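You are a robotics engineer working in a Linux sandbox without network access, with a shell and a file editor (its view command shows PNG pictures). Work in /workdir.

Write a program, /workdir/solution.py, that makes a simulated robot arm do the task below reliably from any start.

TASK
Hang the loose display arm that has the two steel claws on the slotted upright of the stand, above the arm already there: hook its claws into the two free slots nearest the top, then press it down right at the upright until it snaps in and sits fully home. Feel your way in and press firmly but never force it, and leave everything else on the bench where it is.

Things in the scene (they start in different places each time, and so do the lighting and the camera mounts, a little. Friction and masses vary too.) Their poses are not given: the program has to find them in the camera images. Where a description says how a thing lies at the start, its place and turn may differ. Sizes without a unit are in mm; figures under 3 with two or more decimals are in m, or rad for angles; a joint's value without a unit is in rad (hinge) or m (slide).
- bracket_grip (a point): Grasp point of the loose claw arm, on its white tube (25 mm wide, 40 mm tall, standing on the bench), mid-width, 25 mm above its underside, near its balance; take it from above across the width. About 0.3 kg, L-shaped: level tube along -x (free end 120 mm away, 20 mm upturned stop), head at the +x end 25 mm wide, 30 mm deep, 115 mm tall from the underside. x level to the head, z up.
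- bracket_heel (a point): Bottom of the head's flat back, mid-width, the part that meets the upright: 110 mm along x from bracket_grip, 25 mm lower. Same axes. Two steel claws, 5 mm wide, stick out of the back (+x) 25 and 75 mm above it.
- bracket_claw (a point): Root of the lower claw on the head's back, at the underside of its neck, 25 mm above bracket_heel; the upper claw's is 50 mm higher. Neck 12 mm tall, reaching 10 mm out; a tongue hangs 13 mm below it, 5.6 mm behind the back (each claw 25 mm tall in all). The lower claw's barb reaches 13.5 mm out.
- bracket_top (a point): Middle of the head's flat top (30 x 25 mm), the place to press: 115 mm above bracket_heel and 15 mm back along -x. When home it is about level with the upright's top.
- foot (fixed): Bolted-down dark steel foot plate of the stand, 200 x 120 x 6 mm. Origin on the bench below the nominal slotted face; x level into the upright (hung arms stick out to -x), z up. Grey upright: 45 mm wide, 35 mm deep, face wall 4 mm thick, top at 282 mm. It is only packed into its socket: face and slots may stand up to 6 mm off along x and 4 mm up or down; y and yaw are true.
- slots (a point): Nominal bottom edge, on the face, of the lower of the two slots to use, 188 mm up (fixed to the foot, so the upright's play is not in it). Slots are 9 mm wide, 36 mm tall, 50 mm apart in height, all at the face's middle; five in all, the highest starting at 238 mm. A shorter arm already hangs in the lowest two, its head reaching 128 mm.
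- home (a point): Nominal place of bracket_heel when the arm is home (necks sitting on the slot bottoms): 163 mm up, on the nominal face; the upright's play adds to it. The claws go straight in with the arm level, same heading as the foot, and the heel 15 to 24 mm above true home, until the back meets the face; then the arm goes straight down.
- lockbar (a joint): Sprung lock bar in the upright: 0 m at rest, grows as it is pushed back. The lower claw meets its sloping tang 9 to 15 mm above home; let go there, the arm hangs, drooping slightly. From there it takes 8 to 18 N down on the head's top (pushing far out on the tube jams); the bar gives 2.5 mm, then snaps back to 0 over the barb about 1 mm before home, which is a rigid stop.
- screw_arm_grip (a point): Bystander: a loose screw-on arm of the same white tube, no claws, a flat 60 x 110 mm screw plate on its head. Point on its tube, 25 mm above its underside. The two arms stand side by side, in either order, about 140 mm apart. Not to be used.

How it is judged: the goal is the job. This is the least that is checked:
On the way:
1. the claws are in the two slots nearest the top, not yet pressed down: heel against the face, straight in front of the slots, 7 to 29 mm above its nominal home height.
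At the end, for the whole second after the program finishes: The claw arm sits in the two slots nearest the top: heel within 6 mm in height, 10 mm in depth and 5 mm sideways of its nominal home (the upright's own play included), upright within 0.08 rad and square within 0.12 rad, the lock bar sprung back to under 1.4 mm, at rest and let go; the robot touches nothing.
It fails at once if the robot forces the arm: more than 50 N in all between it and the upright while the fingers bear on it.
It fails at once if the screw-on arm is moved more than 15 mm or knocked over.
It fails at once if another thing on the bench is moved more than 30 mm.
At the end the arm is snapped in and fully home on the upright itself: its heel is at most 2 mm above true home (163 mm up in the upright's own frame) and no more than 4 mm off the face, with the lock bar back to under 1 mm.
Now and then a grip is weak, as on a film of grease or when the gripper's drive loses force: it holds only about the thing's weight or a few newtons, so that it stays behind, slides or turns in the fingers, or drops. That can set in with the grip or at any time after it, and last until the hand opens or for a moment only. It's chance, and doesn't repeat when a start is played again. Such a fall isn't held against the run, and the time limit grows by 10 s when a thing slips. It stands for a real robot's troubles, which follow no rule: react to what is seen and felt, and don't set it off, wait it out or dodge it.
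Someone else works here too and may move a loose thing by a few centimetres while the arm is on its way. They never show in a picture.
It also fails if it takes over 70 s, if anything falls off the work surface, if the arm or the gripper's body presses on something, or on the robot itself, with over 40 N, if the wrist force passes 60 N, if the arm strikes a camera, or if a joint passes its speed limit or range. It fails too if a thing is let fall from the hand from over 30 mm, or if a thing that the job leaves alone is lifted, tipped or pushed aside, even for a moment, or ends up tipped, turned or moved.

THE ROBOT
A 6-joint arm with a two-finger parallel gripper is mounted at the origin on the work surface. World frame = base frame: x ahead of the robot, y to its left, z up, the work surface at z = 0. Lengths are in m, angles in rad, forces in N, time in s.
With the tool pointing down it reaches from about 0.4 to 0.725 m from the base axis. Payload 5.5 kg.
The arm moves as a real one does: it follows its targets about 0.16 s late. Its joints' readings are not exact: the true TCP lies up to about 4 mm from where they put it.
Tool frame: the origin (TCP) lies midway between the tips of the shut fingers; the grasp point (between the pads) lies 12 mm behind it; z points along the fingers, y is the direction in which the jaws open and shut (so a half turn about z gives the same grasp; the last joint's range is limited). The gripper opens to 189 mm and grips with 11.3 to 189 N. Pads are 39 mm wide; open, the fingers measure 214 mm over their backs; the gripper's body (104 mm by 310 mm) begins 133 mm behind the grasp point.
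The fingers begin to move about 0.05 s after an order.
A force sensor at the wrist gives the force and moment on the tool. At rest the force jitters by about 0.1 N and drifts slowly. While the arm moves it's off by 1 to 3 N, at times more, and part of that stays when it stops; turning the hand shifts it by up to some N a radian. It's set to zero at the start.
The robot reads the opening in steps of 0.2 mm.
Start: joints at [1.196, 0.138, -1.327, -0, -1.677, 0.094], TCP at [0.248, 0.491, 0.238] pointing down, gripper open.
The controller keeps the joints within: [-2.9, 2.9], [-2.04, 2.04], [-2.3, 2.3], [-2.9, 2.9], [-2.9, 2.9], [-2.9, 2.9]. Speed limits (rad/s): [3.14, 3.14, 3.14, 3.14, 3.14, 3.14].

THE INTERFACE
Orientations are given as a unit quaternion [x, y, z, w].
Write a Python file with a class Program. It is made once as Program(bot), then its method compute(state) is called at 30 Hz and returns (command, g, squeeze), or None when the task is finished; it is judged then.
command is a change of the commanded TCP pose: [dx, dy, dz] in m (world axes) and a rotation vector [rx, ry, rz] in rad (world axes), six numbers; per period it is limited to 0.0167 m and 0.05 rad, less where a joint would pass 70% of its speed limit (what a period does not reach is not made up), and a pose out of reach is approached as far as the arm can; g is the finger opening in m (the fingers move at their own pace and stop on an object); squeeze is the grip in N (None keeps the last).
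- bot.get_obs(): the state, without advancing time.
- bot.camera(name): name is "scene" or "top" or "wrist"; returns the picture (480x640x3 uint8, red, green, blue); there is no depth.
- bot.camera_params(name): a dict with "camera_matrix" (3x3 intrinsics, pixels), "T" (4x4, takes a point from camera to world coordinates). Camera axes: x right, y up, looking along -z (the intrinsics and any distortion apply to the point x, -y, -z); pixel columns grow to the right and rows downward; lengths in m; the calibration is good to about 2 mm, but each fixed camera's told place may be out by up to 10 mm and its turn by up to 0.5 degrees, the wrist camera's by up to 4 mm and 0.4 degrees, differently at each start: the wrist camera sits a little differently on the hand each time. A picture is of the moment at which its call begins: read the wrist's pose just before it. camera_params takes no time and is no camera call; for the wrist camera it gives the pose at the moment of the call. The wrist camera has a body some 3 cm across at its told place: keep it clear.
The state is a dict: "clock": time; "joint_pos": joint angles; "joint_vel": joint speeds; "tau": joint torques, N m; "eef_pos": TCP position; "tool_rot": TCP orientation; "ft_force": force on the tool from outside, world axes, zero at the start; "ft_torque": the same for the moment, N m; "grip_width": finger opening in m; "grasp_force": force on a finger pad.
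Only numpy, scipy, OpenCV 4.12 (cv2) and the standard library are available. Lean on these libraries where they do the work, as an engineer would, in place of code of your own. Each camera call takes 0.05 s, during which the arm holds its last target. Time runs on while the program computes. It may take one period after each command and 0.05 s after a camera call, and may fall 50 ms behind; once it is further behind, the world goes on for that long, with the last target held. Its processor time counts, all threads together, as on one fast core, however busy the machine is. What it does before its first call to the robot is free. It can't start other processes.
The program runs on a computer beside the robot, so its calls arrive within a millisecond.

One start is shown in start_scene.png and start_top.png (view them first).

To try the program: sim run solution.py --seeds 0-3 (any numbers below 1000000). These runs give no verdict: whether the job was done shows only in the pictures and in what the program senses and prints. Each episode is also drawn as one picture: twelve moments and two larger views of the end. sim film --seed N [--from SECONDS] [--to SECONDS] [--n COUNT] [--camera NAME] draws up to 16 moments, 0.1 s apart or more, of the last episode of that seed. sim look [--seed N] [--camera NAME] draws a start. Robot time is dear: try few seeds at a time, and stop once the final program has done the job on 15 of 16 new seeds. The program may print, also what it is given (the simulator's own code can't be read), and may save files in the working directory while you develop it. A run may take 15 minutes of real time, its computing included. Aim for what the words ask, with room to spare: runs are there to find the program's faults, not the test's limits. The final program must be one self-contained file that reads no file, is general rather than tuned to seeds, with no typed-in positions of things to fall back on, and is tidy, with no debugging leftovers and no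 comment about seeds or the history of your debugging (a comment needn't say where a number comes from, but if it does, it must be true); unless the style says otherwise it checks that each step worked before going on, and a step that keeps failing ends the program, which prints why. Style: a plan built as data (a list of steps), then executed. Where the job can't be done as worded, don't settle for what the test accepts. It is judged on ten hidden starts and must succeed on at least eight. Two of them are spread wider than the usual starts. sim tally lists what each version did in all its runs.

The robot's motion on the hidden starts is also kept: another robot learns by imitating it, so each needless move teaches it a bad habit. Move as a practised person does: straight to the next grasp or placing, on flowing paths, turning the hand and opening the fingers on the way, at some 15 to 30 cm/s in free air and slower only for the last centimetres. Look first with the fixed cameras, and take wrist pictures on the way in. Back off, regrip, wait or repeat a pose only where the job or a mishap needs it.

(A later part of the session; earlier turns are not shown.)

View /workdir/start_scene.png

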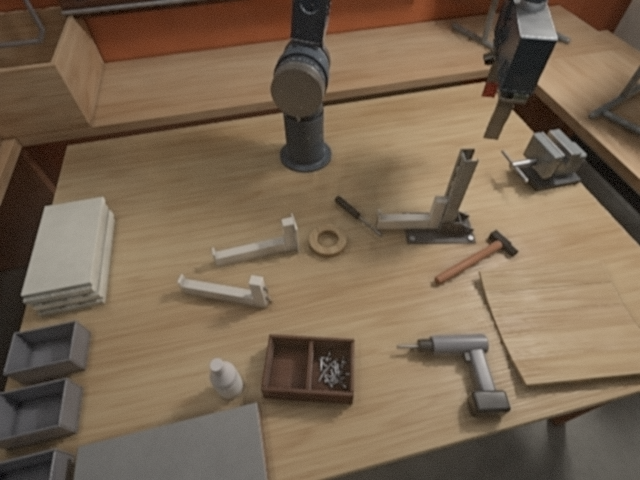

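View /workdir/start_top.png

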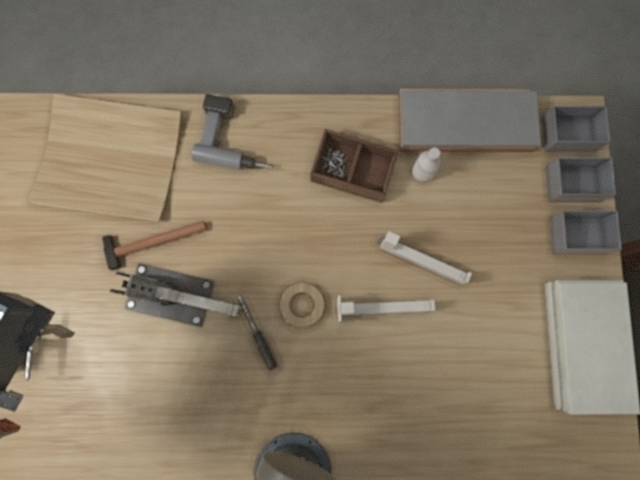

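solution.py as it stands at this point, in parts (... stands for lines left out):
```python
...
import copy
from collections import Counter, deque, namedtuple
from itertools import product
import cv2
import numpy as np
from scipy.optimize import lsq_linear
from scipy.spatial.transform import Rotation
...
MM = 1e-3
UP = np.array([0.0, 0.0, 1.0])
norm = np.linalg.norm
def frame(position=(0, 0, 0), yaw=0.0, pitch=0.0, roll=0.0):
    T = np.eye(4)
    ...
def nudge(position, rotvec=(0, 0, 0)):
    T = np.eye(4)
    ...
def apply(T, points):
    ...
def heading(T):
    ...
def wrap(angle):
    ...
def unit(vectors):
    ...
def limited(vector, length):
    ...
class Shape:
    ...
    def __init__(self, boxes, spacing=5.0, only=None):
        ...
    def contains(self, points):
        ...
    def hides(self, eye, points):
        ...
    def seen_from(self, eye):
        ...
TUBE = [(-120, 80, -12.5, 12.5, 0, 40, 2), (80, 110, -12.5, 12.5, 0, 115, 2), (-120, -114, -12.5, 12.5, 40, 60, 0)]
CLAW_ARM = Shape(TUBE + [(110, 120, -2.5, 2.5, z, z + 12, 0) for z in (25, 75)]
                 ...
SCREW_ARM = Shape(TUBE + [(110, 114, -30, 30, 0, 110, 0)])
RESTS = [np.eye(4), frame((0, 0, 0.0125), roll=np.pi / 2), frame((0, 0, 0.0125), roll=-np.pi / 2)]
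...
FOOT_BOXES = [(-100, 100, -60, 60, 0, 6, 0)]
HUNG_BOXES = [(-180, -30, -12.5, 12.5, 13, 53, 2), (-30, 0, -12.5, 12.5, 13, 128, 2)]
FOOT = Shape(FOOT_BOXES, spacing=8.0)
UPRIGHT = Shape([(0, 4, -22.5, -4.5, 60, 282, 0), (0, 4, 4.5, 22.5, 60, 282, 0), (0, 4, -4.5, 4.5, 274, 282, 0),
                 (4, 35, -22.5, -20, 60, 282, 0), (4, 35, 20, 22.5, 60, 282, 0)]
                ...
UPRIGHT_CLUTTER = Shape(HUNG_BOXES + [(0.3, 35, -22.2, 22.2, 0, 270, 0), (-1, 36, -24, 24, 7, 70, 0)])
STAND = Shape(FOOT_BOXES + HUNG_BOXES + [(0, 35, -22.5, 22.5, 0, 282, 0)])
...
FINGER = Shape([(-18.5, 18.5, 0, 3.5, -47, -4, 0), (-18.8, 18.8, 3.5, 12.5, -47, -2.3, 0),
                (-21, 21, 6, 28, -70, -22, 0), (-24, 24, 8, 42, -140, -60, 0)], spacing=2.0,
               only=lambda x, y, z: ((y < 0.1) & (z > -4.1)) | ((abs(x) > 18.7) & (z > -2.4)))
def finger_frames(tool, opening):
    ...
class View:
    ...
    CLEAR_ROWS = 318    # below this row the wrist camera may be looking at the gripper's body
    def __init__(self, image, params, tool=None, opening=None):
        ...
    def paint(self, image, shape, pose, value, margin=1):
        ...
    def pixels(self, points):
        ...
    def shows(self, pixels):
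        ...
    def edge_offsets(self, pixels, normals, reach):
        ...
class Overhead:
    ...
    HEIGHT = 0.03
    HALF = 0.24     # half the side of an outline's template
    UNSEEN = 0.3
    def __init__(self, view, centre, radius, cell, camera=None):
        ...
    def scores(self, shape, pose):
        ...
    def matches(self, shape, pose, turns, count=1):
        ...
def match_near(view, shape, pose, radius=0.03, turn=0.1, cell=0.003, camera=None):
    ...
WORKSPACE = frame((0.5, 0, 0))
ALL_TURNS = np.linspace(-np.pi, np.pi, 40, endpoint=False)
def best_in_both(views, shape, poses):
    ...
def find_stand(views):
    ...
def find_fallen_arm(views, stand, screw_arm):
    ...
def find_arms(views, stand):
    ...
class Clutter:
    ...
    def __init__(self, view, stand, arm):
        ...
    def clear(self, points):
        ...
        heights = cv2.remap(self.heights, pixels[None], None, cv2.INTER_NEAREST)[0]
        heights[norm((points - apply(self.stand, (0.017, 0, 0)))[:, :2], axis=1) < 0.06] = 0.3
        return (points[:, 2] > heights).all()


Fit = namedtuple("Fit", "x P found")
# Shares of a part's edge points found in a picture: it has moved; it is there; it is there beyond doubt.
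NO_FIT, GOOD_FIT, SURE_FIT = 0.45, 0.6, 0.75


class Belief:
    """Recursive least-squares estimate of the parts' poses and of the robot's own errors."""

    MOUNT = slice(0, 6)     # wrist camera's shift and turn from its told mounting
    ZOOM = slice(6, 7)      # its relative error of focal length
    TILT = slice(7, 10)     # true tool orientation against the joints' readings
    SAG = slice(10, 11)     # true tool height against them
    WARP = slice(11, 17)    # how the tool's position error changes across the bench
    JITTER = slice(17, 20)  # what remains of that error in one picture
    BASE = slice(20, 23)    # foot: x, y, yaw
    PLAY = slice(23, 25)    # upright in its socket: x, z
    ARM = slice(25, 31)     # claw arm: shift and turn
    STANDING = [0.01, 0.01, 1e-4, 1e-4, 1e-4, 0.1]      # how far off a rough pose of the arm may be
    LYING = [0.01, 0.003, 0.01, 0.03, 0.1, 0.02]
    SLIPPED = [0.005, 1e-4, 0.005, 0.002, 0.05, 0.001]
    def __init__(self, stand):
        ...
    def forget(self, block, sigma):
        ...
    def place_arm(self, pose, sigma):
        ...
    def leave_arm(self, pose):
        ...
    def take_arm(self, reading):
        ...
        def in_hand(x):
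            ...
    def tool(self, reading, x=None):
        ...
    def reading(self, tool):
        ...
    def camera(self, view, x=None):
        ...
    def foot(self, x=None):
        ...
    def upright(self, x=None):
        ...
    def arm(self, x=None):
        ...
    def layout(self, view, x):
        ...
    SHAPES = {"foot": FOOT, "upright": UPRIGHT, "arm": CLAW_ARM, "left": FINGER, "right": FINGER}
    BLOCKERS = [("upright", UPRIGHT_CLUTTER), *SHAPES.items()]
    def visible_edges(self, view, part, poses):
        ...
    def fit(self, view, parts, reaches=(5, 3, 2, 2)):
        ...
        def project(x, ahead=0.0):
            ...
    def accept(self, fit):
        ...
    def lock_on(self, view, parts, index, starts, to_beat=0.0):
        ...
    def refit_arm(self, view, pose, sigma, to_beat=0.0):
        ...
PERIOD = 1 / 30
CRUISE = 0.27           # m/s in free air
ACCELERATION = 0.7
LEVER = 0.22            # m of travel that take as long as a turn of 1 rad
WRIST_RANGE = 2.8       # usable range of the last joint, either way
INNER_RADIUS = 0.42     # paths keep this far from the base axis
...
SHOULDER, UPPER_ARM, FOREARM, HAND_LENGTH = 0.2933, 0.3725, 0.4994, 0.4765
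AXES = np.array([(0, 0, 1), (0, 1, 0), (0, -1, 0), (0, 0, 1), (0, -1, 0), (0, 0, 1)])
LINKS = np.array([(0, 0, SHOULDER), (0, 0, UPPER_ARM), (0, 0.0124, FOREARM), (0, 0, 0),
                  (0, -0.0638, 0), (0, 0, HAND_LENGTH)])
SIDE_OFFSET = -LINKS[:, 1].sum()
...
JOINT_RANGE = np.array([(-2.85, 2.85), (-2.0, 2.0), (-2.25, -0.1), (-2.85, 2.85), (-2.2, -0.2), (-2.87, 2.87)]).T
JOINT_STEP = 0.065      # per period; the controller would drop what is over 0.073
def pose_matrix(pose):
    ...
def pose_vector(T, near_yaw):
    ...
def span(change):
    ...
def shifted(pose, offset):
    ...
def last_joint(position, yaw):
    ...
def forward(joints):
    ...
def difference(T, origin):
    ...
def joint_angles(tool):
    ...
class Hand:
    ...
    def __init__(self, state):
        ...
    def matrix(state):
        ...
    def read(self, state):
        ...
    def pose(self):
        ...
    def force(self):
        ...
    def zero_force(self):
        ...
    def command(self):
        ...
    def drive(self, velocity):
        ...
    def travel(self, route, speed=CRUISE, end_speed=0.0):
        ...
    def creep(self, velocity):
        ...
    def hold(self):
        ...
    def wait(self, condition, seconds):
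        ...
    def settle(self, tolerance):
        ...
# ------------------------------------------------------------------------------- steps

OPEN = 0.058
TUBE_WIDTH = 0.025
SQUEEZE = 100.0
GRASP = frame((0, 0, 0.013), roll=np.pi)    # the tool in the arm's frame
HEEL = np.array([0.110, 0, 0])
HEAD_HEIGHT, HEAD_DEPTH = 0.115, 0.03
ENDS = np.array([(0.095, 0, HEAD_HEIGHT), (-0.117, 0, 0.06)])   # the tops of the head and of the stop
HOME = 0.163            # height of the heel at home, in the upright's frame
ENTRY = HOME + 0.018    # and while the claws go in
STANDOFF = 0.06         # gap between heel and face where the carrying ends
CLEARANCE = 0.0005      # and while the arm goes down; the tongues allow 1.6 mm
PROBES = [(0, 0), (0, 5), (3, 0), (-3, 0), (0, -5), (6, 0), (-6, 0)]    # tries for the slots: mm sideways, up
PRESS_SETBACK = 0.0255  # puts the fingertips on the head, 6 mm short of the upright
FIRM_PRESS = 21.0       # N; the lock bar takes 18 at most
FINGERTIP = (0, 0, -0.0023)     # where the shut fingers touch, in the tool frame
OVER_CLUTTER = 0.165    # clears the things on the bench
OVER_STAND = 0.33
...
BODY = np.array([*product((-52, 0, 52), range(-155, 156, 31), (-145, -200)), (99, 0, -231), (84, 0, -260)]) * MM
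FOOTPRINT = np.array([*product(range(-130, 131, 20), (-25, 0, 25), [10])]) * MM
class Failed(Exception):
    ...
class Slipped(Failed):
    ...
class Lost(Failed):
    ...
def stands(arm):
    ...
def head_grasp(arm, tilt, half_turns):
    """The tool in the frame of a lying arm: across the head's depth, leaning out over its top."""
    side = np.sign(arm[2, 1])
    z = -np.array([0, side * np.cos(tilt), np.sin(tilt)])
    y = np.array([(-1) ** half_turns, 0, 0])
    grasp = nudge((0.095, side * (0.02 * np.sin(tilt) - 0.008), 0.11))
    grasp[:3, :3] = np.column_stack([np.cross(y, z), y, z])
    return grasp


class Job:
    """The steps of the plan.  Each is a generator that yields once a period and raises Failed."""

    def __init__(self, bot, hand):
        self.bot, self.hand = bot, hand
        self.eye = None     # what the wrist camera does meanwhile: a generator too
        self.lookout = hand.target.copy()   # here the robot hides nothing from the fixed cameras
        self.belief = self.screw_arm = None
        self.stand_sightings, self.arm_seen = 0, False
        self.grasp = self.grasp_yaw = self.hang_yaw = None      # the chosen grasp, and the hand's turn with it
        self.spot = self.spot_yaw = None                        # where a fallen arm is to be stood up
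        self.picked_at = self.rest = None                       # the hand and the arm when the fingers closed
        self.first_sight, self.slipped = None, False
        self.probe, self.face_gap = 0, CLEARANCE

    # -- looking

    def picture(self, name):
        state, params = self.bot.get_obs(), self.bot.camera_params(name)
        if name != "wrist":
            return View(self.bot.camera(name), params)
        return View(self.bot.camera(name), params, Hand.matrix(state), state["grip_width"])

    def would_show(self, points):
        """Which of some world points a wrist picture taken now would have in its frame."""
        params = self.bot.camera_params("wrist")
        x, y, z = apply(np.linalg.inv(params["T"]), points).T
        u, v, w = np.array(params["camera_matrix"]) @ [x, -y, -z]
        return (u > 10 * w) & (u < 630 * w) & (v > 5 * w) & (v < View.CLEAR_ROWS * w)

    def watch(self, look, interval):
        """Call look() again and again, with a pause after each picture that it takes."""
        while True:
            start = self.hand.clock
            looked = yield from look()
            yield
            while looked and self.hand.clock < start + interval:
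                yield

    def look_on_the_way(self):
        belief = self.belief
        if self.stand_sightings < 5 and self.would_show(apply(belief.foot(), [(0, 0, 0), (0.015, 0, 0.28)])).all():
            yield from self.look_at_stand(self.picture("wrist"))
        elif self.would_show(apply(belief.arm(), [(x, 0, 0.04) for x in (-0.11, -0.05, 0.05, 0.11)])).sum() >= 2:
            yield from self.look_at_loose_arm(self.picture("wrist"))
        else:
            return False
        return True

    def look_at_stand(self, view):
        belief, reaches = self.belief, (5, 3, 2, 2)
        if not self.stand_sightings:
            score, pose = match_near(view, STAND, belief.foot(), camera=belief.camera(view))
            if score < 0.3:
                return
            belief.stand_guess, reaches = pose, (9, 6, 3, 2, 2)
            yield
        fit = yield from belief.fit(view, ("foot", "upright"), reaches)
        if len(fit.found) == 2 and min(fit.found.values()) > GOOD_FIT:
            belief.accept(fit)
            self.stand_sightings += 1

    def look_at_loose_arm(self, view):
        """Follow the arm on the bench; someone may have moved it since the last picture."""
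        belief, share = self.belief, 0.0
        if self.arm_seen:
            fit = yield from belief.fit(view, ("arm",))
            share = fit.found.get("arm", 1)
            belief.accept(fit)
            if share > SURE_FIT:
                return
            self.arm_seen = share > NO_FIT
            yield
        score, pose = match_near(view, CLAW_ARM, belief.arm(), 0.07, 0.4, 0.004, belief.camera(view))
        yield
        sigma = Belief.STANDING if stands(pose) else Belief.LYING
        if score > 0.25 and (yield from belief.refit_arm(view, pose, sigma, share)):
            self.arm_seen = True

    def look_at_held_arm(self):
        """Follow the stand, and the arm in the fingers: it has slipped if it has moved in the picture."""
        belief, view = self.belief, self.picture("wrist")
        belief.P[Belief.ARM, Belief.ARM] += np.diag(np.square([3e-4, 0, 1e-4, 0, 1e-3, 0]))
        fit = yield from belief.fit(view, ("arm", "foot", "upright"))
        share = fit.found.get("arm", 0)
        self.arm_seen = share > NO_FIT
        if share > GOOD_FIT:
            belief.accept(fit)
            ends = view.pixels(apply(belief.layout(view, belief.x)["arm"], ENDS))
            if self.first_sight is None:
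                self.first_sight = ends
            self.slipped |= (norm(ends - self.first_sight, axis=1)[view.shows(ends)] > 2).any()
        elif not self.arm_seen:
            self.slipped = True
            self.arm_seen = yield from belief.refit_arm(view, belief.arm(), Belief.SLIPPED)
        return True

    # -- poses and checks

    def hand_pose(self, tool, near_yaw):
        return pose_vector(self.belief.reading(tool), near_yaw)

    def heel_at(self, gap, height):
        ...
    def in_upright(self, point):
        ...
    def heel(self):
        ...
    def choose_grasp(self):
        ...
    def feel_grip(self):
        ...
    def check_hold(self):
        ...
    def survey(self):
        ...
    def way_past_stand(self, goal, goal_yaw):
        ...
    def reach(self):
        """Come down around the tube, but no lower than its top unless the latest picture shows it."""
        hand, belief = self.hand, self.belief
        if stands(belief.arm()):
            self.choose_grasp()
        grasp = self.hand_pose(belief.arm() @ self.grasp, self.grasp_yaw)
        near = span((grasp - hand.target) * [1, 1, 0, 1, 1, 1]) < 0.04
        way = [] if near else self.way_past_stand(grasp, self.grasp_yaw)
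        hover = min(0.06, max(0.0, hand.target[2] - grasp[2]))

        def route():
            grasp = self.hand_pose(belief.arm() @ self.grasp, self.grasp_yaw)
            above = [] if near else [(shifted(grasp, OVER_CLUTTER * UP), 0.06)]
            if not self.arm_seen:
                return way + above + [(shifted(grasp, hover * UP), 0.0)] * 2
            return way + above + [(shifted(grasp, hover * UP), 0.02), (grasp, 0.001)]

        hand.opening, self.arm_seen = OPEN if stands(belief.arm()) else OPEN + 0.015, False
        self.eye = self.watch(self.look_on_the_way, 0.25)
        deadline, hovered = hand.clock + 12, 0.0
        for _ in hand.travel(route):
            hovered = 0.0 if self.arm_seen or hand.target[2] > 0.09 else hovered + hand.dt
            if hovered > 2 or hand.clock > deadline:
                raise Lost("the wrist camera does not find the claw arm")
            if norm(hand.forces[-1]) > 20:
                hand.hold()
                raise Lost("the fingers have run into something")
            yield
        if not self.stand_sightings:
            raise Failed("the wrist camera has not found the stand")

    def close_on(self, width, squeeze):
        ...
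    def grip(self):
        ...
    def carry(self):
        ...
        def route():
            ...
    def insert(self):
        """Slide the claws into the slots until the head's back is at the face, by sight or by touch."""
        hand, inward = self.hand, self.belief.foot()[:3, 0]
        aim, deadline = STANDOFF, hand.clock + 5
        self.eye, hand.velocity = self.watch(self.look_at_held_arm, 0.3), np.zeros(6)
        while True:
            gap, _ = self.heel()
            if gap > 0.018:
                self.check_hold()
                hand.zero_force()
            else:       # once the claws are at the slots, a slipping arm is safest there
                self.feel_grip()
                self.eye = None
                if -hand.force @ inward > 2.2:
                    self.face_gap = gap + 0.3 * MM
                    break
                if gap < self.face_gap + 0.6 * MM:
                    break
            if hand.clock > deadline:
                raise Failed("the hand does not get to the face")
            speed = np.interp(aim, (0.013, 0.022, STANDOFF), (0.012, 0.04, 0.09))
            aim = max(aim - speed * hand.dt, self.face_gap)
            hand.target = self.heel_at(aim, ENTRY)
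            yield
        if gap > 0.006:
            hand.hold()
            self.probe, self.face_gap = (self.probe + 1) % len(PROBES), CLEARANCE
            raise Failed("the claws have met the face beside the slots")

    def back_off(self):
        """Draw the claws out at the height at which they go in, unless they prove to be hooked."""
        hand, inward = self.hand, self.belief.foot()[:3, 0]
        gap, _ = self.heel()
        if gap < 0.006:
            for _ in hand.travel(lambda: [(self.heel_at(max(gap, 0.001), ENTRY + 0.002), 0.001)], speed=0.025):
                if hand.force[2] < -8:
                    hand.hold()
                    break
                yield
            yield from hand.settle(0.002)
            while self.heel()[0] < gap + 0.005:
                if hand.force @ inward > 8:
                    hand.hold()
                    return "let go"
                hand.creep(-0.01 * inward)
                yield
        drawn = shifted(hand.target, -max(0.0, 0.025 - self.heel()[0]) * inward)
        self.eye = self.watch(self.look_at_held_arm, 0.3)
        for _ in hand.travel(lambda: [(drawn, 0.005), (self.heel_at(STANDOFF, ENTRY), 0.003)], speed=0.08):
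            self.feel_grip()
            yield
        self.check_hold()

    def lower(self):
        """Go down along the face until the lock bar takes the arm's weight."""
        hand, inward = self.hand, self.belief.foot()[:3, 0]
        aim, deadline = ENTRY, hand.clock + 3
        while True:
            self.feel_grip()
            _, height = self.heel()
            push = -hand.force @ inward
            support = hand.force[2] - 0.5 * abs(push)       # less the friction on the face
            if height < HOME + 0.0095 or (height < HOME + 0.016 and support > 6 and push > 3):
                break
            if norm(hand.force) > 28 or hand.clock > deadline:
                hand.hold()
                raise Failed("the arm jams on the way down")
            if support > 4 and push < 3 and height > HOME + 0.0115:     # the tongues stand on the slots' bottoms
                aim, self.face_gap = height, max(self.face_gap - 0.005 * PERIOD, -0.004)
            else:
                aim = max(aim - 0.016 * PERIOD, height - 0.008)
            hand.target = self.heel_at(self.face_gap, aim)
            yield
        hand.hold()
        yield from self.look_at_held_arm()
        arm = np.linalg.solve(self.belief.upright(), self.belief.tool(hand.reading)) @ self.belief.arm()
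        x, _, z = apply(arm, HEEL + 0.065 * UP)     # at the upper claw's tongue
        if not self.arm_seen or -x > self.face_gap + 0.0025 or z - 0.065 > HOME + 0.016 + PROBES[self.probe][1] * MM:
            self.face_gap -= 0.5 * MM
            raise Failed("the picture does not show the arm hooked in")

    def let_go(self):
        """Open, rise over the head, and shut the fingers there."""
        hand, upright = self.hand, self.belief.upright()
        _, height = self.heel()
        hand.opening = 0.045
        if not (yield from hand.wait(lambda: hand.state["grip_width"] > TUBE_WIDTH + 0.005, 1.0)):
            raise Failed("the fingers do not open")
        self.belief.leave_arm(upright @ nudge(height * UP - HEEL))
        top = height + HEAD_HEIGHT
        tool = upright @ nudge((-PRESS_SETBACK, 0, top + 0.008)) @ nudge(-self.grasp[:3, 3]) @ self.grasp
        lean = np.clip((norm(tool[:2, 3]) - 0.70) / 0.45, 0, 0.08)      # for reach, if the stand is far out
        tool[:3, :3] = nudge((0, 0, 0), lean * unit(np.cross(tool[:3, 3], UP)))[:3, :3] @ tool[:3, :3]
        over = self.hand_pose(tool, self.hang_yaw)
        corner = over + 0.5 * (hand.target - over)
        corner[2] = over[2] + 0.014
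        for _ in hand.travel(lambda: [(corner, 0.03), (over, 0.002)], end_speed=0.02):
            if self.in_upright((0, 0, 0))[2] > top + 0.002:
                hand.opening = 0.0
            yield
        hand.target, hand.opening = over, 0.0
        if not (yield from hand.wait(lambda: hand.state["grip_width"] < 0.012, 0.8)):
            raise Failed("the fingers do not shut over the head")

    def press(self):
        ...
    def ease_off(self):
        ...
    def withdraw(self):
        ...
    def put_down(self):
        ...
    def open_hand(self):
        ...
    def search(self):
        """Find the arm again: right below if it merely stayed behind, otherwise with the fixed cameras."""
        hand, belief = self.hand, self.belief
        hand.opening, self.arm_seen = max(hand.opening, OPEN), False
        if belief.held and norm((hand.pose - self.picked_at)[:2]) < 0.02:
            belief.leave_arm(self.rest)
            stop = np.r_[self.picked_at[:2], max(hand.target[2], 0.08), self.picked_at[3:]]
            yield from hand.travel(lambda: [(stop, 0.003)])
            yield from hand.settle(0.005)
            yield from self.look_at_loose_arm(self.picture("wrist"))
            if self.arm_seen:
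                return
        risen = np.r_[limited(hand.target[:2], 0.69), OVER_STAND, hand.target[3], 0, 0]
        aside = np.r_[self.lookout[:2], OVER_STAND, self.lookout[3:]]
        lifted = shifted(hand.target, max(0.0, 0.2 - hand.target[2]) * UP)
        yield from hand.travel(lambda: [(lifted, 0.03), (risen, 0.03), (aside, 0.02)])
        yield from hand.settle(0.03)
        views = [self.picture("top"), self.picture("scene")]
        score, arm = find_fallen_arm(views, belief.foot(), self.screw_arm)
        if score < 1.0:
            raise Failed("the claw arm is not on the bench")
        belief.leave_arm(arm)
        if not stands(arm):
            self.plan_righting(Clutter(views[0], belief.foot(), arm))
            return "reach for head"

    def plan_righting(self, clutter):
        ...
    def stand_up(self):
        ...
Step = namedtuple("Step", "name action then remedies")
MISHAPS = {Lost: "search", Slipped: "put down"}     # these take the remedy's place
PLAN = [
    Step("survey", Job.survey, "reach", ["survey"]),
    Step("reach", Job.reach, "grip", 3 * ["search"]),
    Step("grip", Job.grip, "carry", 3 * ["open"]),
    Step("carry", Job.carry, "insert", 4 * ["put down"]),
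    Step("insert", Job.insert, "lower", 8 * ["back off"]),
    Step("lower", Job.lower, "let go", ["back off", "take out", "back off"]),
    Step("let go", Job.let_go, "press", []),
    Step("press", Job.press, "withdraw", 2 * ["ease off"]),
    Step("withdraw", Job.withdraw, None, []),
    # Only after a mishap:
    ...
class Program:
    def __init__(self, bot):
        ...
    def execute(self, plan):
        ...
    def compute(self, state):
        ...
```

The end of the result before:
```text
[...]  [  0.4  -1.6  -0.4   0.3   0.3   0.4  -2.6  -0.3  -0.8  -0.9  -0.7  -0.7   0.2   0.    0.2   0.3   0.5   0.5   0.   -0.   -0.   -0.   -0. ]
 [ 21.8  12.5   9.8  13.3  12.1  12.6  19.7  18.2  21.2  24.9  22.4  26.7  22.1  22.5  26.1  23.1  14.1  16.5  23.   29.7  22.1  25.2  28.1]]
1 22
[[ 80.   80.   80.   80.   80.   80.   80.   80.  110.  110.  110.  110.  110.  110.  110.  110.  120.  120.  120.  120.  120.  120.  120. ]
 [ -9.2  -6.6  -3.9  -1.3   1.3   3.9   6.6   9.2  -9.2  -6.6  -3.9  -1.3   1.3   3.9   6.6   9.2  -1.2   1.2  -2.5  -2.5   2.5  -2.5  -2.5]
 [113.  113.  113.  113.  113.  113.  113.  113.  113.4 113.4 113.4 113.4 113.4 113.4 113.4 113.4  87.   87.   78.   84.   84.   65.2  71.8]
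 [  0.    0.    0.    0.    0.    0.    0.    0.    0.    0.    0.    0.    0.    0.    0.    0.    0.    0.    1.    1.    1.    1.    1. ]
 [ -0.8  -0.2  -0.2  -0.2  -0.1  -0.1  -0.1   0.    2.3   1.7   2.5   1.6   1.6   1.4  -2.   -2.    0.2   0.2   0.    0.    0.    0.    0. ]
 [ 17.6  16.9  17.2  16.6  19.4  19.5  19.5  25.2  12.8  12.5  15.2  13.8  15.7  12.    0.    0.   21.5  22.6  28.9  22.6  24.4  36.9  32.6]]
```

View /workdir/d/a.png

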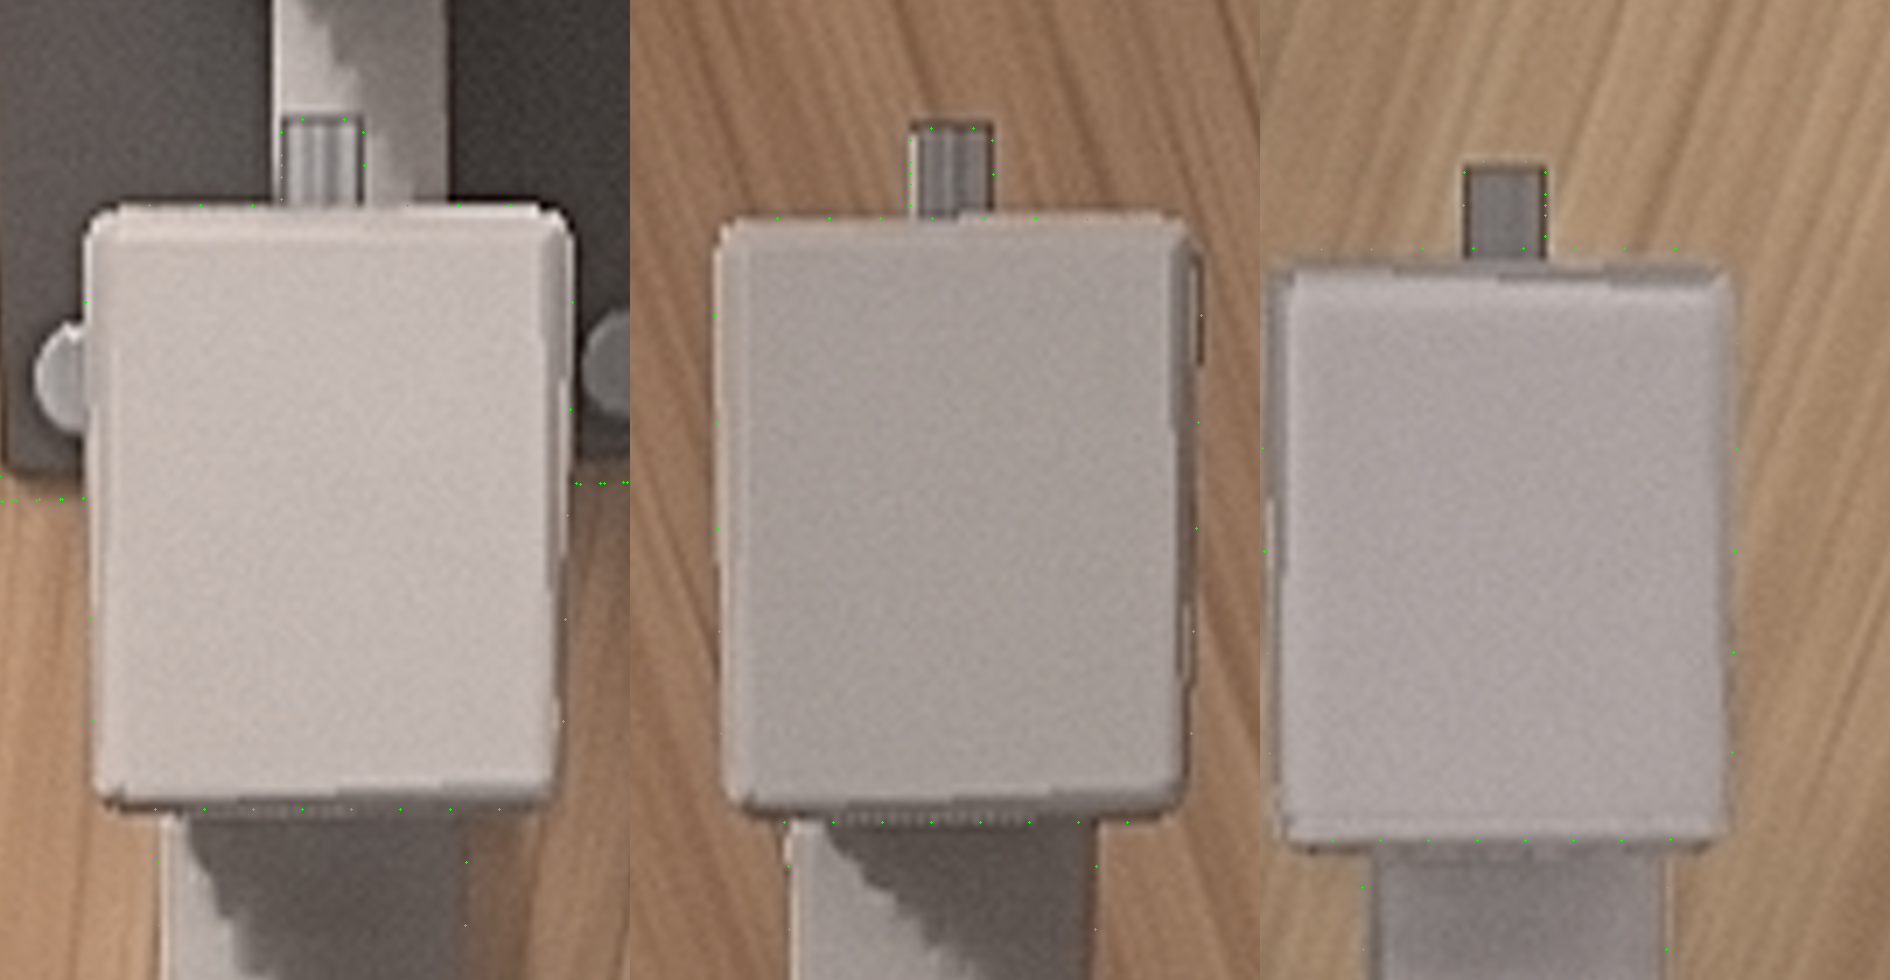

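```bash
cd /workdir && python3 - <<'E'
v=open('vis.py').read();a=open('act.py').read()
def rep(s,o,n):
    assert s.count(o)==1,o
    return s.replace(o,n)
def between(s,a_,b_,n):
    i=s.index(a_);j=s.index(b_,i) if b_ else len(s)
    return s[:i]+n+s[j:]
v=rep(v,"0.45, 0.6, 0.75","0.38, 0.6, 0.68")
a=between(a,"        self.arm_seen = share > NO_FIT\n        if share > GOOD_FIT:","    # -- poses and checks",'''        if share > GOOD_FIT:
            belief.accept(fit)
            ends = view.pixels(apply(belief.layout(view, belief.x)["arm"], ENDS))
            if self.first_sight is None:
                self.first_sight = ends
            self.slipped |= (norm(ends - self.first_sight, axis=1) > END_PLAY)[view.shows(ends)].any()
        self.slipped |= share < NO_FIT and not self.arm_seen
        self.arm_seen = share >= NO_FIT
        return view

''')
a=rep(a,"# the tops of the head and of the stop\n","# the tops of the head and of the stop\nEND_PLAY = (4, 2)       # pixels by which they may seem to move while the arm is firmly held\n")
a=between(a,"        yield from self.look_at_held_arm()\n        arm =","    def let_go",'''        view = yield from self.look_at_held_arm()
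        seen = self.arm_seen
        if not seen:
            self.slipped = True
            seen = yield from belief.refit_arm(view, belief.arm(), Belief.SLIPPED)
        x, _, z = self.in_upright(apply(belief.arm(), HEEL + UPPER_TONGUE * UP))
        too_high = z - UPPER_TONGUE > HOME + 0.016 + PROBES[self.probe][1] * MM
        if not seen or too_high or -x > self.face_gap + 0.0025:
            self.face_gap -= 0.5 * MM
            raise Failed("the picture does not show the arm hooked in")

''')
a=rep(a,'''        hand, inward = self.hand, self.belief.foot()[:3, 0]
        aim, deadline = ENTRY,''','''        hand, belief = self.hand, self.belief
        inward = belief.foot()[:3, 0]
        aim, deadline = ENTRY,''')
a=rep(a,"HEAD_HEIGHT, HEAD_DEPTH = 0.115, 0.03\n","HEAD_HEIGHT, HEAD_DEPTH, UPPER_TONGUE = 0.115, 0.03, 0.065\n")
open('vis.py','w').write(v);open('act.py','w').write(a)
E
cat vis.py act.py > solution.py; python3 -m pyflakes solution.py 2>&1 | head; awk 'length>120' solution.py; sed -n '/^class Job/,$p' act.py | head -c 29000
```

```text
class Job:
    """The steps of the plan.  Each is a generator that yields once a period and raises Failed."""

    def __init__(self, bot, hand):
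        self.bot, self.hand = bot, hand
        self.eye = None     # what the wrist camera does meanwhile: a generator too
        self.lookout = hand.target.copy()   # here the robot hides nothing from the fixed cameras
        self.belief = self.screw_arm = None
        self.stand_sightings, self.arm_seen = 0, False
        self.grasp = self.grasp_yaw = self.hang_yaw = None      # the chosen grasp, and the hand's turn with it
        self.spot = self.spot_yaw = None                        # where a fallen arm is to be stood up
        self.picked_at = self.rest = None                       # the hand and the arm when the fingers closed
        self.first_sight, self.slipped = None, False
        self.probe, self.face_gap = 0, CLEARANCE

    # -- looking

    def picture(self, name):
        state, params = self.bot.get_obs(), self.bot.camera_params(name)
        if name != "wrist":
            return View(self.bot.camera(name), params)
        return View(self.bot.camera(name), params, Hand.matrix(state), state["grip_width"])

    def would_show(self, points):
        """Which of some world points a wrist picture taken now would have in its frame."""
        params = self.bot.camera_params("wrist")
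        x, y, z = apply(np.linalg.inv(params["T"]), points).T
        u, v, w = np.array(params["camera_matrix"]) @ [x, -y, -z]
        return (u > 10 * w) & (u < 630 * w) & (v > 5 * w) & (v < View.CLEAR_ROWS * w)

    def watch(self, look, interval):
        """Call look() again and again, with a pause after each picture that it takes."""
        while True:
            start = self.hand.clock
            looked = yield from look()
            yield
            while looked and self.hand.clock < start + interval:
                yield

    def look_on_the_way(self):
        belief = self.belief
        if self.stand_sightings < 5 and self.would_show(apply(belief.foot(), [(0, 0, 0), (0.015, 0, 0.28)])).all():
            yield from self.look_at_stand(self.picture("wrist"))
        elif self.would_show(apply(belief.arm(), [(x, 0, 0.04) for x in (-0.11, -0.05, 0.05, 0.11)])).sum() >= 2:
            yield from self.look_at_loose_arm(self.picture("wrist"))
        else:
            return False
        return True

    def look_at_stand(self, view):
        belief, reaches = self.belief, (5, 3, 2, 2)
        if not self.stand_sightings:
            score, pose = match_near(view, STAND, belief.foot(), camera=belief.camera(view))
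            if score < 0.3:
                return
            belief.stand_guess, reaches = pose, (9, 6, 3, 2, 2)
            yield
        fit = yield from belief.fit(view, ("foot", "upright"), reaches)
        if len(fit.found) == 2 and min(fit.found.values()) > GOOD_FIT:
            belief.accept(fit)
            self.stand_sightings += 1

    def look_at_loose_arm(self, view):
        """Follow the arm on the bench; someone may have moved it since the last picture."""
        belief, share = self.belief, 0.0
        if self.arm_seen:
            fit = yield from belief.fit(view, ("arm",))
            share = fit.found.get("arm", 1)
            belief.accept(fit)
            if share > SURE_FIT:
                return
            self.arm_seen = share > NO_FIT
            yield
        score, pose = match_near(view, CLAW_ARM, belief.arm(), 0.07, 0.4, 0.004, belief.camera(view))
        yield
        sigma = Belief.STANDING if stands(pose) else Belief.LYING
        if score > 0.25 and (yield from belief.refit_arm(view, pose, sigma, share)):
            self.arm_seen = True

    def look_at_held_arm(self):
        """Follow the stand, and the arm in the fingers: it has slipped if it has moved in the picture."""
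        belief, view = self.belief, self.picture("wrist")
        belief.P[Belief.ARM, Belief.ARM] += np.diag(np.square([3e-4, 0, 1e-4, 0, 1e-3, 0]))
        fit = yield from belief.fit(view, ("arm", "foot", "upright"))
        share = fit.found.get("arm", 0)
        if share > GOOD_FIT:
            belief.accept(fit)
            ends = view.pixels(apply(belief.layout(view, belief.x)["arm"], ENDS))
            if self.first_sight is None:
                self.first_sight = ends
            self.slipped |= (norm(ends - self.first_sight, axis=1) > END_PLAY)[view.shows(ends)].any()
        self.slipped |= share < NO_FIT and not self.arm_seen
        self.arm_seen = share >= NO_FIT
        return view

    # -- poses and checks

    def hand_pose(self, tool, near_yaw):
        return pose_vector(self.belief.reading(tool), near_yaw)

    def heel_at(self, gap, height):
        """The hand's pose that puts the heel before the slots.  The way in is a slight, sinking swing
        about the wrist that ends level at the face.  No joint then has to reverse for the way down,
        which would make it stick and throw the arm some millimetres off its line."""
        side, up = np.array(PROBES[self.probe]) * MM
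        rise = np.interp(gap, (0, 0.015, 0.03, STANDOFF, 0.12), (0, 0.0015, 0.006, 0.026, 0.05))
        heel = frame((-gap, side, height + up + rise), pitch=np.clip(gap, 0, STANDOFF) / HAND_LENGTH)
        arm = self.belief.upright() @ heel @ nudge(-HEEL)
        return self.hand_pose(arm @ np.linalg.inv(self.belief.arm()), self.hang_yaw)

    def in_upright(self, point):
        """Where a point given in the tool frame is now, in the upright's frame."""
        return apply(np.linalg.solve(self.belief.upright(), self.belief.tool(self.hand.reading)), point)

    def heel(self):
        """The heel's gap to the face and its height, taking the current try for the slots as right."""
        x, _, z = self.in_upright(apply(self.belief.arm(), HEEL))
        return -x, z - PROBES[self.probe][1] * MM

    def choose_grasp(self):
        """Of the two grasps, prefer the one with the camera over the head, unless the last joint
        could then not turn the arm to the stand the short way."""
        arm, foot = self.belief.arm(), self.belief.foot()
        short = wrap(heading(foot) - heading(arm))
        options = []
        for half_turns, turn in product(range(-3, 4), (short, short - 2 * np.pi * np.sign(short))):
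            yaw = heading(arm) + half_turns * np.pi
            if max(abs(last_joint(arm[:3, 3], yaw)) + 0.15, abs(last_joint(foot[:3, 3], yaw + turn))) < WRIST_RANGE:
                options.append((abs(turn) + 1.2 * (half_turns % 2), yaw, yaw + turn, half_turns))
        _, self.grasp_yaw, self.hang_yaw, half_turns = min(options)
        self.grasp = frame(yaw=half_turns * np.pi) @ GRASP

    def feel_grip(self):
        if self.hand.state["grip_width"] < TUBE_WIDTH - 0.008:
            raise Lost("the arm has left the fingers")
        self.slipped |= self.hand.state["grasp_force"] < 0.93 * SQUEEZE

    def check_hold(self):
        self.feel_grip()
        if self.slipped:
            raise Slipped("the arm has slipped in the fingers")

    # -- the steps

    def survey(self):
        fingers = self.picture("wrist")
        views = [self.picture("top"), self.picture("scene")]
        score, stand = find_stand(views)
        if score < 0.7:
            raise Failed("the stand is not in the pictures")
        (score, arm), (_, self.screw_arm) = find_arms(views, stand)
        if score < 0.7:
            raise Failed("the claw arm is not in the pictures")
        self.belief = Belief(stand)
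        self.belief.leave_arm(arm)
        yield from self.belief.lock_on(fingers, ("left", "right"), Belief.MOUNT.start + 1, (0, -0.003, 0.003))

    def way_past_stand(self, goal, goal_yaw):
        """Waypoints that keep over the upright and give the wrist camera a good look at it."""
        start, foot = self.hand.target, self.belief.foot()[:3, 3]
        yaw = start[3] + np.clip(0.35 * (goal_yaw - start[3]), -0.7, 0.4)
        passing = np.r_[apply(frame(foot, yaw), (-0.1, 0.06, OVER_STAND)), yaw, 0, 0]
        passing[:2] = unit(passing[:2]) * np.clip(norm(passing[:2]), INNER_RADIUS, 0.66)
        if (start - passing)[:2] @ (goal[:2] - passing[:2]) > 0:
            return []
        rising = start + 0.45 * (passing - start)
        rising[2] = OVER_STAND
        return [(rising, 0.07), (passing, 0.09)]

    def reach(self):
        """Come down around the tube, but no lower than its top unless the latest picture shows it."""
        hand, belief = self.hand, self.belief
        if stands(belief.arm()):
            self.choose_grasp()
        grasp = self.hand_pose(belief.arm() @ self.grasp, self.grasp_yaw)
        near = span((grasp - hand.target) * [1, 1, 0, 1, 1, 1]) < 0.04
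        way = [] if near else self.way_past_stand(grasp, self.grasp_yaw)
        hover = min(0.06, max(0.0, hand.target[2] - grasp[2]))

        def route():
            grasp = self.hand_pose(belief.arm() @ self.grasp, self.grasp_yaw)
            above = [] if near else [(shifted(grasp, OVER_CLUTTER * UP), 0.06)]
            if not self.arm_seen:
                return way + above + [(shifted(grasp, hover * UP), 0.0)] * 2
            return way + above + [(shifted(grasp, hover * UP), 0.02), (grasp, 0.001)]

        hand.opening, self.arm_seen = OPEN if stands(belief.arm()) else OPEN + 0.015, False
        self.eye = self.watch(self.look_on_the_way, 0.25)
        deadline, hovered = hand.clock + 12, 0.0
        for _ in hand.travel(route):
            hovered = 0.0 if self.arm_seen or hand.target[2] > 0.09 else hovered + hand.dt
            if hovered > 2 or hand.clock > deadline:
                raise Lost("the wrist camera does not find the claw arm")
            if norm(hand.forces[-1]) > 20:
                hand.hold()
                raise Lost("the fingers have run into something")
            yield
        if not self.stand_sightings:
            raise Failed("the wrist camera has not found the stand")

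    def close_on(self, width, squeeze):
        hand = self.hand
        yield from hand.settle(0.008)
        hand.opening, hand.squeeze = 0.0, squeeze
        firm = yield from hand.wait(lambda: hand.state["grasp_force"] > 0.97 * squeeze, 0.7)
        if not firm or abs(hand.state["grip_width"] - width) > 0.003:
            raise Failed("the fingers have no firm hold")

    def grip(self):
        hand = self.hand
        yield from self.close_on(TUBE_WIDTH, SQUEEZE)
        self.picked_at, self.rest = hand.target.copy(), self.belief.arm()
        self.belief.take_arm(hand.reading)
        self.first_sight, self.slipped = None, False
        self.probe, self.face_gap = 0, CLEARANCE

    def carry(self):
        hand = self.hand
        lifted = shifted(hand.target, (ENTRY - 0.005) * UP)

        def route():
            return [(lifted, 0.05), (self.heel_at(0.12, ENTRY), 0.05), (self.heel_at(STANDOFF, ENTRY), 0.005)]

        self.eye = self.watch(self.look_at_held_arm, 0.3)
        for _ in hand.travel(route, end_speed=0.08):
            self.check_hold()
            yield

    def insert(self):
        """Slide the claws into the slots until the head's back is at the face, by sight or by touch."""
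        hand, inward = self.hand, self.belief.foot()[:3, 0]
        aim, deadline = STANDOFF, hand.clock + 5
        self.eye, hand.velocity = self.watch(self.look_at_held_arm, 0.3), np.zeros(6)
        while True:
            gap, _ = self.heel()
            if gap > 0.018:
                self.check_hold()
                hand.zero_force()
            else:       # once the claws are at the slots, a slipping arm is safest there
                self.feel_grip()
                self.eye = None
                if -hand.force @ inward > 2.2:
                    self.face_gap = gap + 0.3 * MM
                    break
                if gap < self.face_gap + 0.6 * MM:
                    break
            if hand.clock > deadline:
                raise Failed("the hand does not get to the face")
            speed = np.interp(aim, (0.013, 0.022, STANDOFF), (0.012, 0.04, 0.09))
            aim = max(aim - speed * hand.dt, self.face_gap)
            hand.target = self.heel_at(aim, ENTRY)
            yield
        if gap > 0.006:
            hand.hold()
            self.probe, self.face_gap = (self.probe + 1) % len(PROBES), CLEARANCE
            raise Failed("the claws have met the face beside the slots")

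    def back_off(self):
        """Draw the claws out at the height at which they go in, unless they prove to be hooked."""
        hand, inward = self.hand, self.belief.foot()[:3, 0]
        gap, _ = self.heel()
        if gap < 0.006:
            for _ in hand.travel(lambda: [(self.heel_at(max(gap, 0.001), ENTRY + 0.002), 0.001)], speed=0.025):
                if hand.force[2] < -8:
                    hand.hold()
                    break
                yield
            yield from hand.settle(0.002)
            while self.heel()[0] < gap + 0.005:
                if hand.force @ inward > 8:
                    hand.hold()
                    return "let go"
                hand.creep(-0.01 * inward)
                yield
        drawn = shifted(hand.target, -max(0.0, 0.025 - self.heel()[0]) * inward)
        self.eye = self.watch(self.look_at_held_arm, 0.3)
        for _ in hand.travel(lambda: [(drawn, 0.005), (self.heel_at(STANDOFF, ENTRY), 0.003)], speed=0.08):
            self.feel_grip()
            yield
        self.check_hold()

    def lower(self):
        """Go down along the face until the lock bar takes the arm's weight."""
        hand, belief = self.hand, self.belief
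        inward = belief.foot()[:3, 0]
        aim, deadline = ENTRY, hand.clock + 3
        while True:
            self.feel_grip()
            _, height = self.heel()
            push = -hand.force @ inward
            support = hand.force[2] - 0.5 * abs(push)       # less the friction on the face
            if height < HOME + 0.0095 or (height < HOME + 0.016 and support > 6 and push > 3):
                break
            if norm(hand.force) > 28 or hand.clock > deadline:
                hand.hold()
                raise Failed("the arm jams on the way down")
            if support > 4 and push < 3 and height > HOME + 0.0115:     # the tongues stand on the slots' bottoms
                aim, self.face_gap = height, max(self.face_gap - 0.005 * PERIOD, -0.004)
            else:
                aim = max(aim - 0.016 * PERIOD, height - 0.008)
            hand.target = self.heel_at(self.face_gap, aim)
            yield
        hand.hold()
        view = yield from self.look_at_held_arm()
        seen = self.arm_seen
        if not seen:
            self.slipped = True
            seen = yield from belief.refit_arm(view, belief.arm(), Belief.SLIPPED)
        x, _, z = self.in_upright(apply(belief.arm(), HEEL + UPPER_TONGUE * UP))
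        too_high = z - UPPER_TONGUE > HOME + 0.016 + PROBES[self.probe][1] * MM
        if not seen or too_high or -x > self.face_gap + 0.0025:
            self.face_gap -= 0.5 * MM
            raise Failed("the picture does not show the arm hooked in")

    def let_go(self):
        """Open, rise over the head, and shut the fingers there."""
        hand, upright = self.hand, self.belief.upright()
        _, height = self.heel()
        hand.opening = 0.045
        if not (yield from hand.wait(lambda: hand.state["grip_width"] > TUBE_WIDTH + 0.005, 1.0)):
            raise Failed("the fingers do not open")
        self.belief.leave_arm(upright @ nudge(height * UP - HEEL))
        top = height + HEAD_HEIGHT
        tool = upright @ nudge((-PRESS_SETBACK, 0, top + 0.008)) @ nudge(-self.grasp[:3, 3]) @ self.grasp
        lean = np.clip((norm(tool[:2, 3]) - 0.70) / 0.45, 0, 0.08)      # for reach, if the stand is far out
        tool[:3, :3] = nudge((0, 0, 0), lean * unit(np.cross(tool[:3, 3], UP)))[:3, :3] @ tool[:3, :3]
        over = self.hand_pose(tool, self.hang_yaw)
        corner = over + 0.5 * (hand.target - over)
        corner[2] = over[2] + 0.014
        for _ in hand.travel(lambda: [(corner, 0.03), (over, 0.002)], end_speed=0.02):
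            if self.in_upright((0, 0, 0))[2] > top + 0.002:
                hand.opening = 0.0
            yield
        hand.target, hand.opening = over, 0.0
        if not (yield from hand.wait(lambda: hand.state["grip_width"] < 0.012, 0.8)):
            raise Failed("the fingers do not shut over the head")

    def press(self):
        """Press on the head until it has snapped past the lock bar and stands on the rigid stop."""
        hand, resistance = self.hand, 0.0
        while True:
            left = self.in_upright(FINGERTIP)[2] - HEAD_HEIGHT - HOME - PROBES[self.probe][1] * MM / 2
            if left > 0.016 and resistance < 3:
                hand.zero_force()
            force, limit = hand.force[2], FIRM_PRESS
            if left > 0.002:
                resistance = max(resistance, force)
            else:       # the stop shows as a force well above the lock bar's
                limit = np.clip(resistance + 6, 11, FIRM_PRESS)
            if force > limit:
                break
            if left < -0.007:
                raise Lost("the arm is not on the upright")
            hand.creep(-UP * (0.025 if left > 0.016 else 0.011 if force < 8 else 0.006))
            yield
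        hand.hold()
        if left > 0.0035:
            raise Failed(f"the arm stops {left / MM:.0f} mm above home")

    def ease_off(self):
        clear = shifted(self.hand.target, 0.016 * UP)
        yield from self.hand.travel(lambda: [(clear, 0.001)], speed=0.05)
        yield from self.hand.settle(0.003)

    def withdraw(self):
        clear = shifted(self.hand.target, 0.03 * UP)
        yield from self.hand.travel(lambda: [(clear, 0.002)])
        yield from self.hand.settle(0.004)

    def put_down(self):
        """Take a badly held arm back to where it stood, and let the bench level it in a light grip."""
        hand, way = self.hand, []
        if norm((hand.target - self.picked_at)[:2]) > 0.03:
            way = [(shifted(self.picked_at, max(hand.target[2], ENTRY + 0.03) * UP), 0.04)]
            if self.heel()[0] < 0.1:
                way.insert(0, (self.heel_at(0.12, ENTRY), 0.04))
        low = shifted(self.picked_at, min(0.032, hand.target[2] - self.picked_at[2]) * UP)
        for _ in hand.travel(lambda: way + [(low, 0.003)], speed=0.22, end_speed=0.016):
            self.feel_grip()
            yield
        hand.tare = np.zeros(3)
        while hand.force[2] < 10 and hand.pose[2] > self.picked_at[2] + 0.001:
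            self.feel_grip()
            if hand.force[2] > 3:
                hand.squeeze = 15.0
            hand.creep(-0.016 * UP)
            yield
        hand.hold()
        self.belief.leave_arm(self.rest)

    def open_hand(self):
        self.hand.opening = OPEN
        if not (yield from self.hand.wait(lambda: self.hand.state["grip_width"] > OPEN - 0.008, 1.0)):
            raise Failed("the fingers do not open")

    def search(self):
        """Find the arm again: right below if it merely stayed behind, otherwise with the fixed cameras."""
        hand, belief = self.hand, self.belief
        hand.opening, self.arm_seen = max(hand.opening, OPEN), False
        if belief.held and norm((hand.pose - self.picked_at)[:2]) < 0.02:
            belief.leave_arm(self.rest)
            stop = np.r_[self.picked_at[:2], max(hand.target[2], 0.08), self.picked_at[3:]]
            yield from hand.travel(lambda: [(stop, 0.003)])
            yield from hand.settle(0.005)
            yield from self.look_at_loose_arm(self.picture("wrist"))
            if self.arm_seen:
                return
        risen = np.r_[limited(hand.target[:2], 0.69), OVER_STAND, hand.target[3], 0, 0]
        aside = np.r_[self.lookout[:2], OVER_STAND, self.lookout[3:]]
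        lifted = shifted(hand.target, max(0.0, 0.2 - hand.target[2]) * UP)
        yield from hand.travel(lambda: [(lifted, 0.03), (risen, 0.03), (aside, 0.02)])
        yield from hand.settle(0.03)
        views = [self.picture("top"), self.picture("scene")]
        score, arm = find_fallen_arm(views, belief.foot(), self.screw_arm)
        if score < 1.0:
            raise Failed("the claw arm is not on the bench")
        belief.leave_arm(arm)
        if not stands(arm):
            self.plan_righting(Clutter(views[0], belief.foot(), arm))
            return "reach for head"

    def plan_righting(self, clutter):
        """Choose a grasp on the lying arm's head, and a free place to stand it, that the robot can do."""
        arm = self.belief.arm()
        spots = [frame((r * np.cos(a), r * np.sin(a), 0), yaw) for r, a, yaw in
                 product(np.arange(0.46, 0.67, 0.04), np.arange(-0.9, 0.3, 0.1), ALL_TURNS[::3])]
        spots.sort(key=lambda spot: norm((spot - arm)[:3, 3]) + 0.15 * abs(wrap(heading(spot) - heading(arm))))
        spots = [spot for spot in spots if clutter.clear(apply(spot, FOOTPRINT))]
        for tilt in (0.6, 0.4, 0.2):
            grasps = [head_grasp(arm, tilt, half_turns) for half_turns in (0, 1)]
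            grasps = [grasp for grasp in grasps if clutter.clear(apply(arm @ grasp, BODY))]
            for spot, grasp in product(spots, grasps):
                joints = [joint_angles(nudge(height * UP) @ pose @ grasp)
                          for height, pose in product((0, OVER_CLUTTER), (arm, spot))]
                if all(angles is not None for angles in joints) and clutter.clear(apply(spot @ grasp, BODY)):
                    self.grasp, self.spot = grasp, spot
                    self.grasp_yaw, self.spot_yaw = (angles[0] - angles[5] for angles in joints[:2])
                    return
        raise Failed("the claw arm lies where the hand cannot stand it up")

    def stand_up(self):
        """Take the lying arm by its head, roll it upright in the air and set it down."""
        hand = self.hand
        yield from self.close_on(HEAD_DEPTH, 150.0)
        held = np.linalg.solve(self.belief.arm(), self.belief.tool(hand.reading))
        held[0, 3] = self.grasp[0, 3]
        down = self.hand_pose(self.spot @ held, self.spot_yaw)
        lifted, above = shifted(hand.target, OVER_CLUTTER * UP), shifted(down, OVER_CLUTTER * UP)
        for _ in hand.travel(lambda: [(lifted, 0.04), (above, 0.03), (shifted(down, 0.012 * UP), 0.002)], 0.2):
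            if hand.state["grip_width"] < HEAD_DEPTH - 0.01:
                raise Lost("the arm has left the fingers")
            yield
        yield from hand.settle(0.003)
        hand.zero_force()
        while hand.force[2] < 4 and hand.pose[2] > down[2] - 0.012:
            hand.creep(-0.015 * UP)
            yield
        hand.hold()
        yield from self.open_hand()
        self.belief.leave_arm(self.spot)
        clear = shifted(hand.target, 0.1 * UP)
        yield from hand.travel(lambda: [(clear, 0.03)], end_speed=0.15)


# A step that fails is followed by the next of its remedies; when they are used up the program ends.
Step = namedtuple("Step", "name action then remedies")
MISHAPS = {Lost: "search", Slipped: "put down"}     # these take the remedy's place

PLAN = [
    Step("survey", Job.survey, "reach", ["survey"]),
    Step("reach", Job.reach, "grip", 3 * ["search"]),
    Step("grip", Job.grip, "carry", 3 * ["open"]),
    Step("carry", Job.carry, "insert", 4 * ["put down"]),
    Step("insert", Job.insert, "lower", 8 * ["back off"]),
    Step("lower", Job.lower, "let go", ["back off", "take out", "back off"]),
    Step("let go", Job.let_go, "press", []),
    Step("press", Job.press, "withdraw", 2 * ["ease off"]),
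    Step("withdraw", Job.withdraw, None, []),
    # Only after a mishap:
    Step("back off", Job.back_off, "insert", 3 * ["put down"]),
    Step("take out", Job.back_off, "put down", ["put down"]),
    Step("ease off", Job.ease_off, "press", []),
    Step("put down", Job.put_down, "open", 2 * ["search"]),
    Step("open", Job.open_hand, "reach", []),
    Step("search", Job.search, "reach", ["search"]),
    Step("reach for head", Job.reach, "stand up", ["search"]),
    Step("stand up", Job.stand_up, "reach", 2 * ["search"]),
]


class Program:
    def __init__(self, bot):
        self.hand = Hand(bot.get_obs())
        self.job = Job(bot, self.hand)
        self.run = self.execute(PLAN)

    def execute(self, plan):
        steps, failures = {step.name: step for step in plan}, Counter()
        self.step = plan[0]
        while self.step:
            step, self.job.eye = self.step, None
            try:
                detour = yield from step.action(self.job)
                self.step = steps.get(detour or step.then)
            except Failed as reason:
                print(f"{self.hand.clock:.1f} s, step '{step.name}': {reason}.")
                if failures[step.name] == len(step.remedies):
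                    print("Giving up.")
                    return
                self.step = steps[MISHAPS.get(type(reason), step.remedies[failures[step.name]])]
                failures[step.name] += 1
        print("The claw arm is snapped in and home.")

    def compute(self, state):
        self.hand.read(state)
        if self.job.eye:
            next(self.job.eye)
        try:
            next(self.run)
        except StopIteration:
            return None
        return self.hand.command()
```

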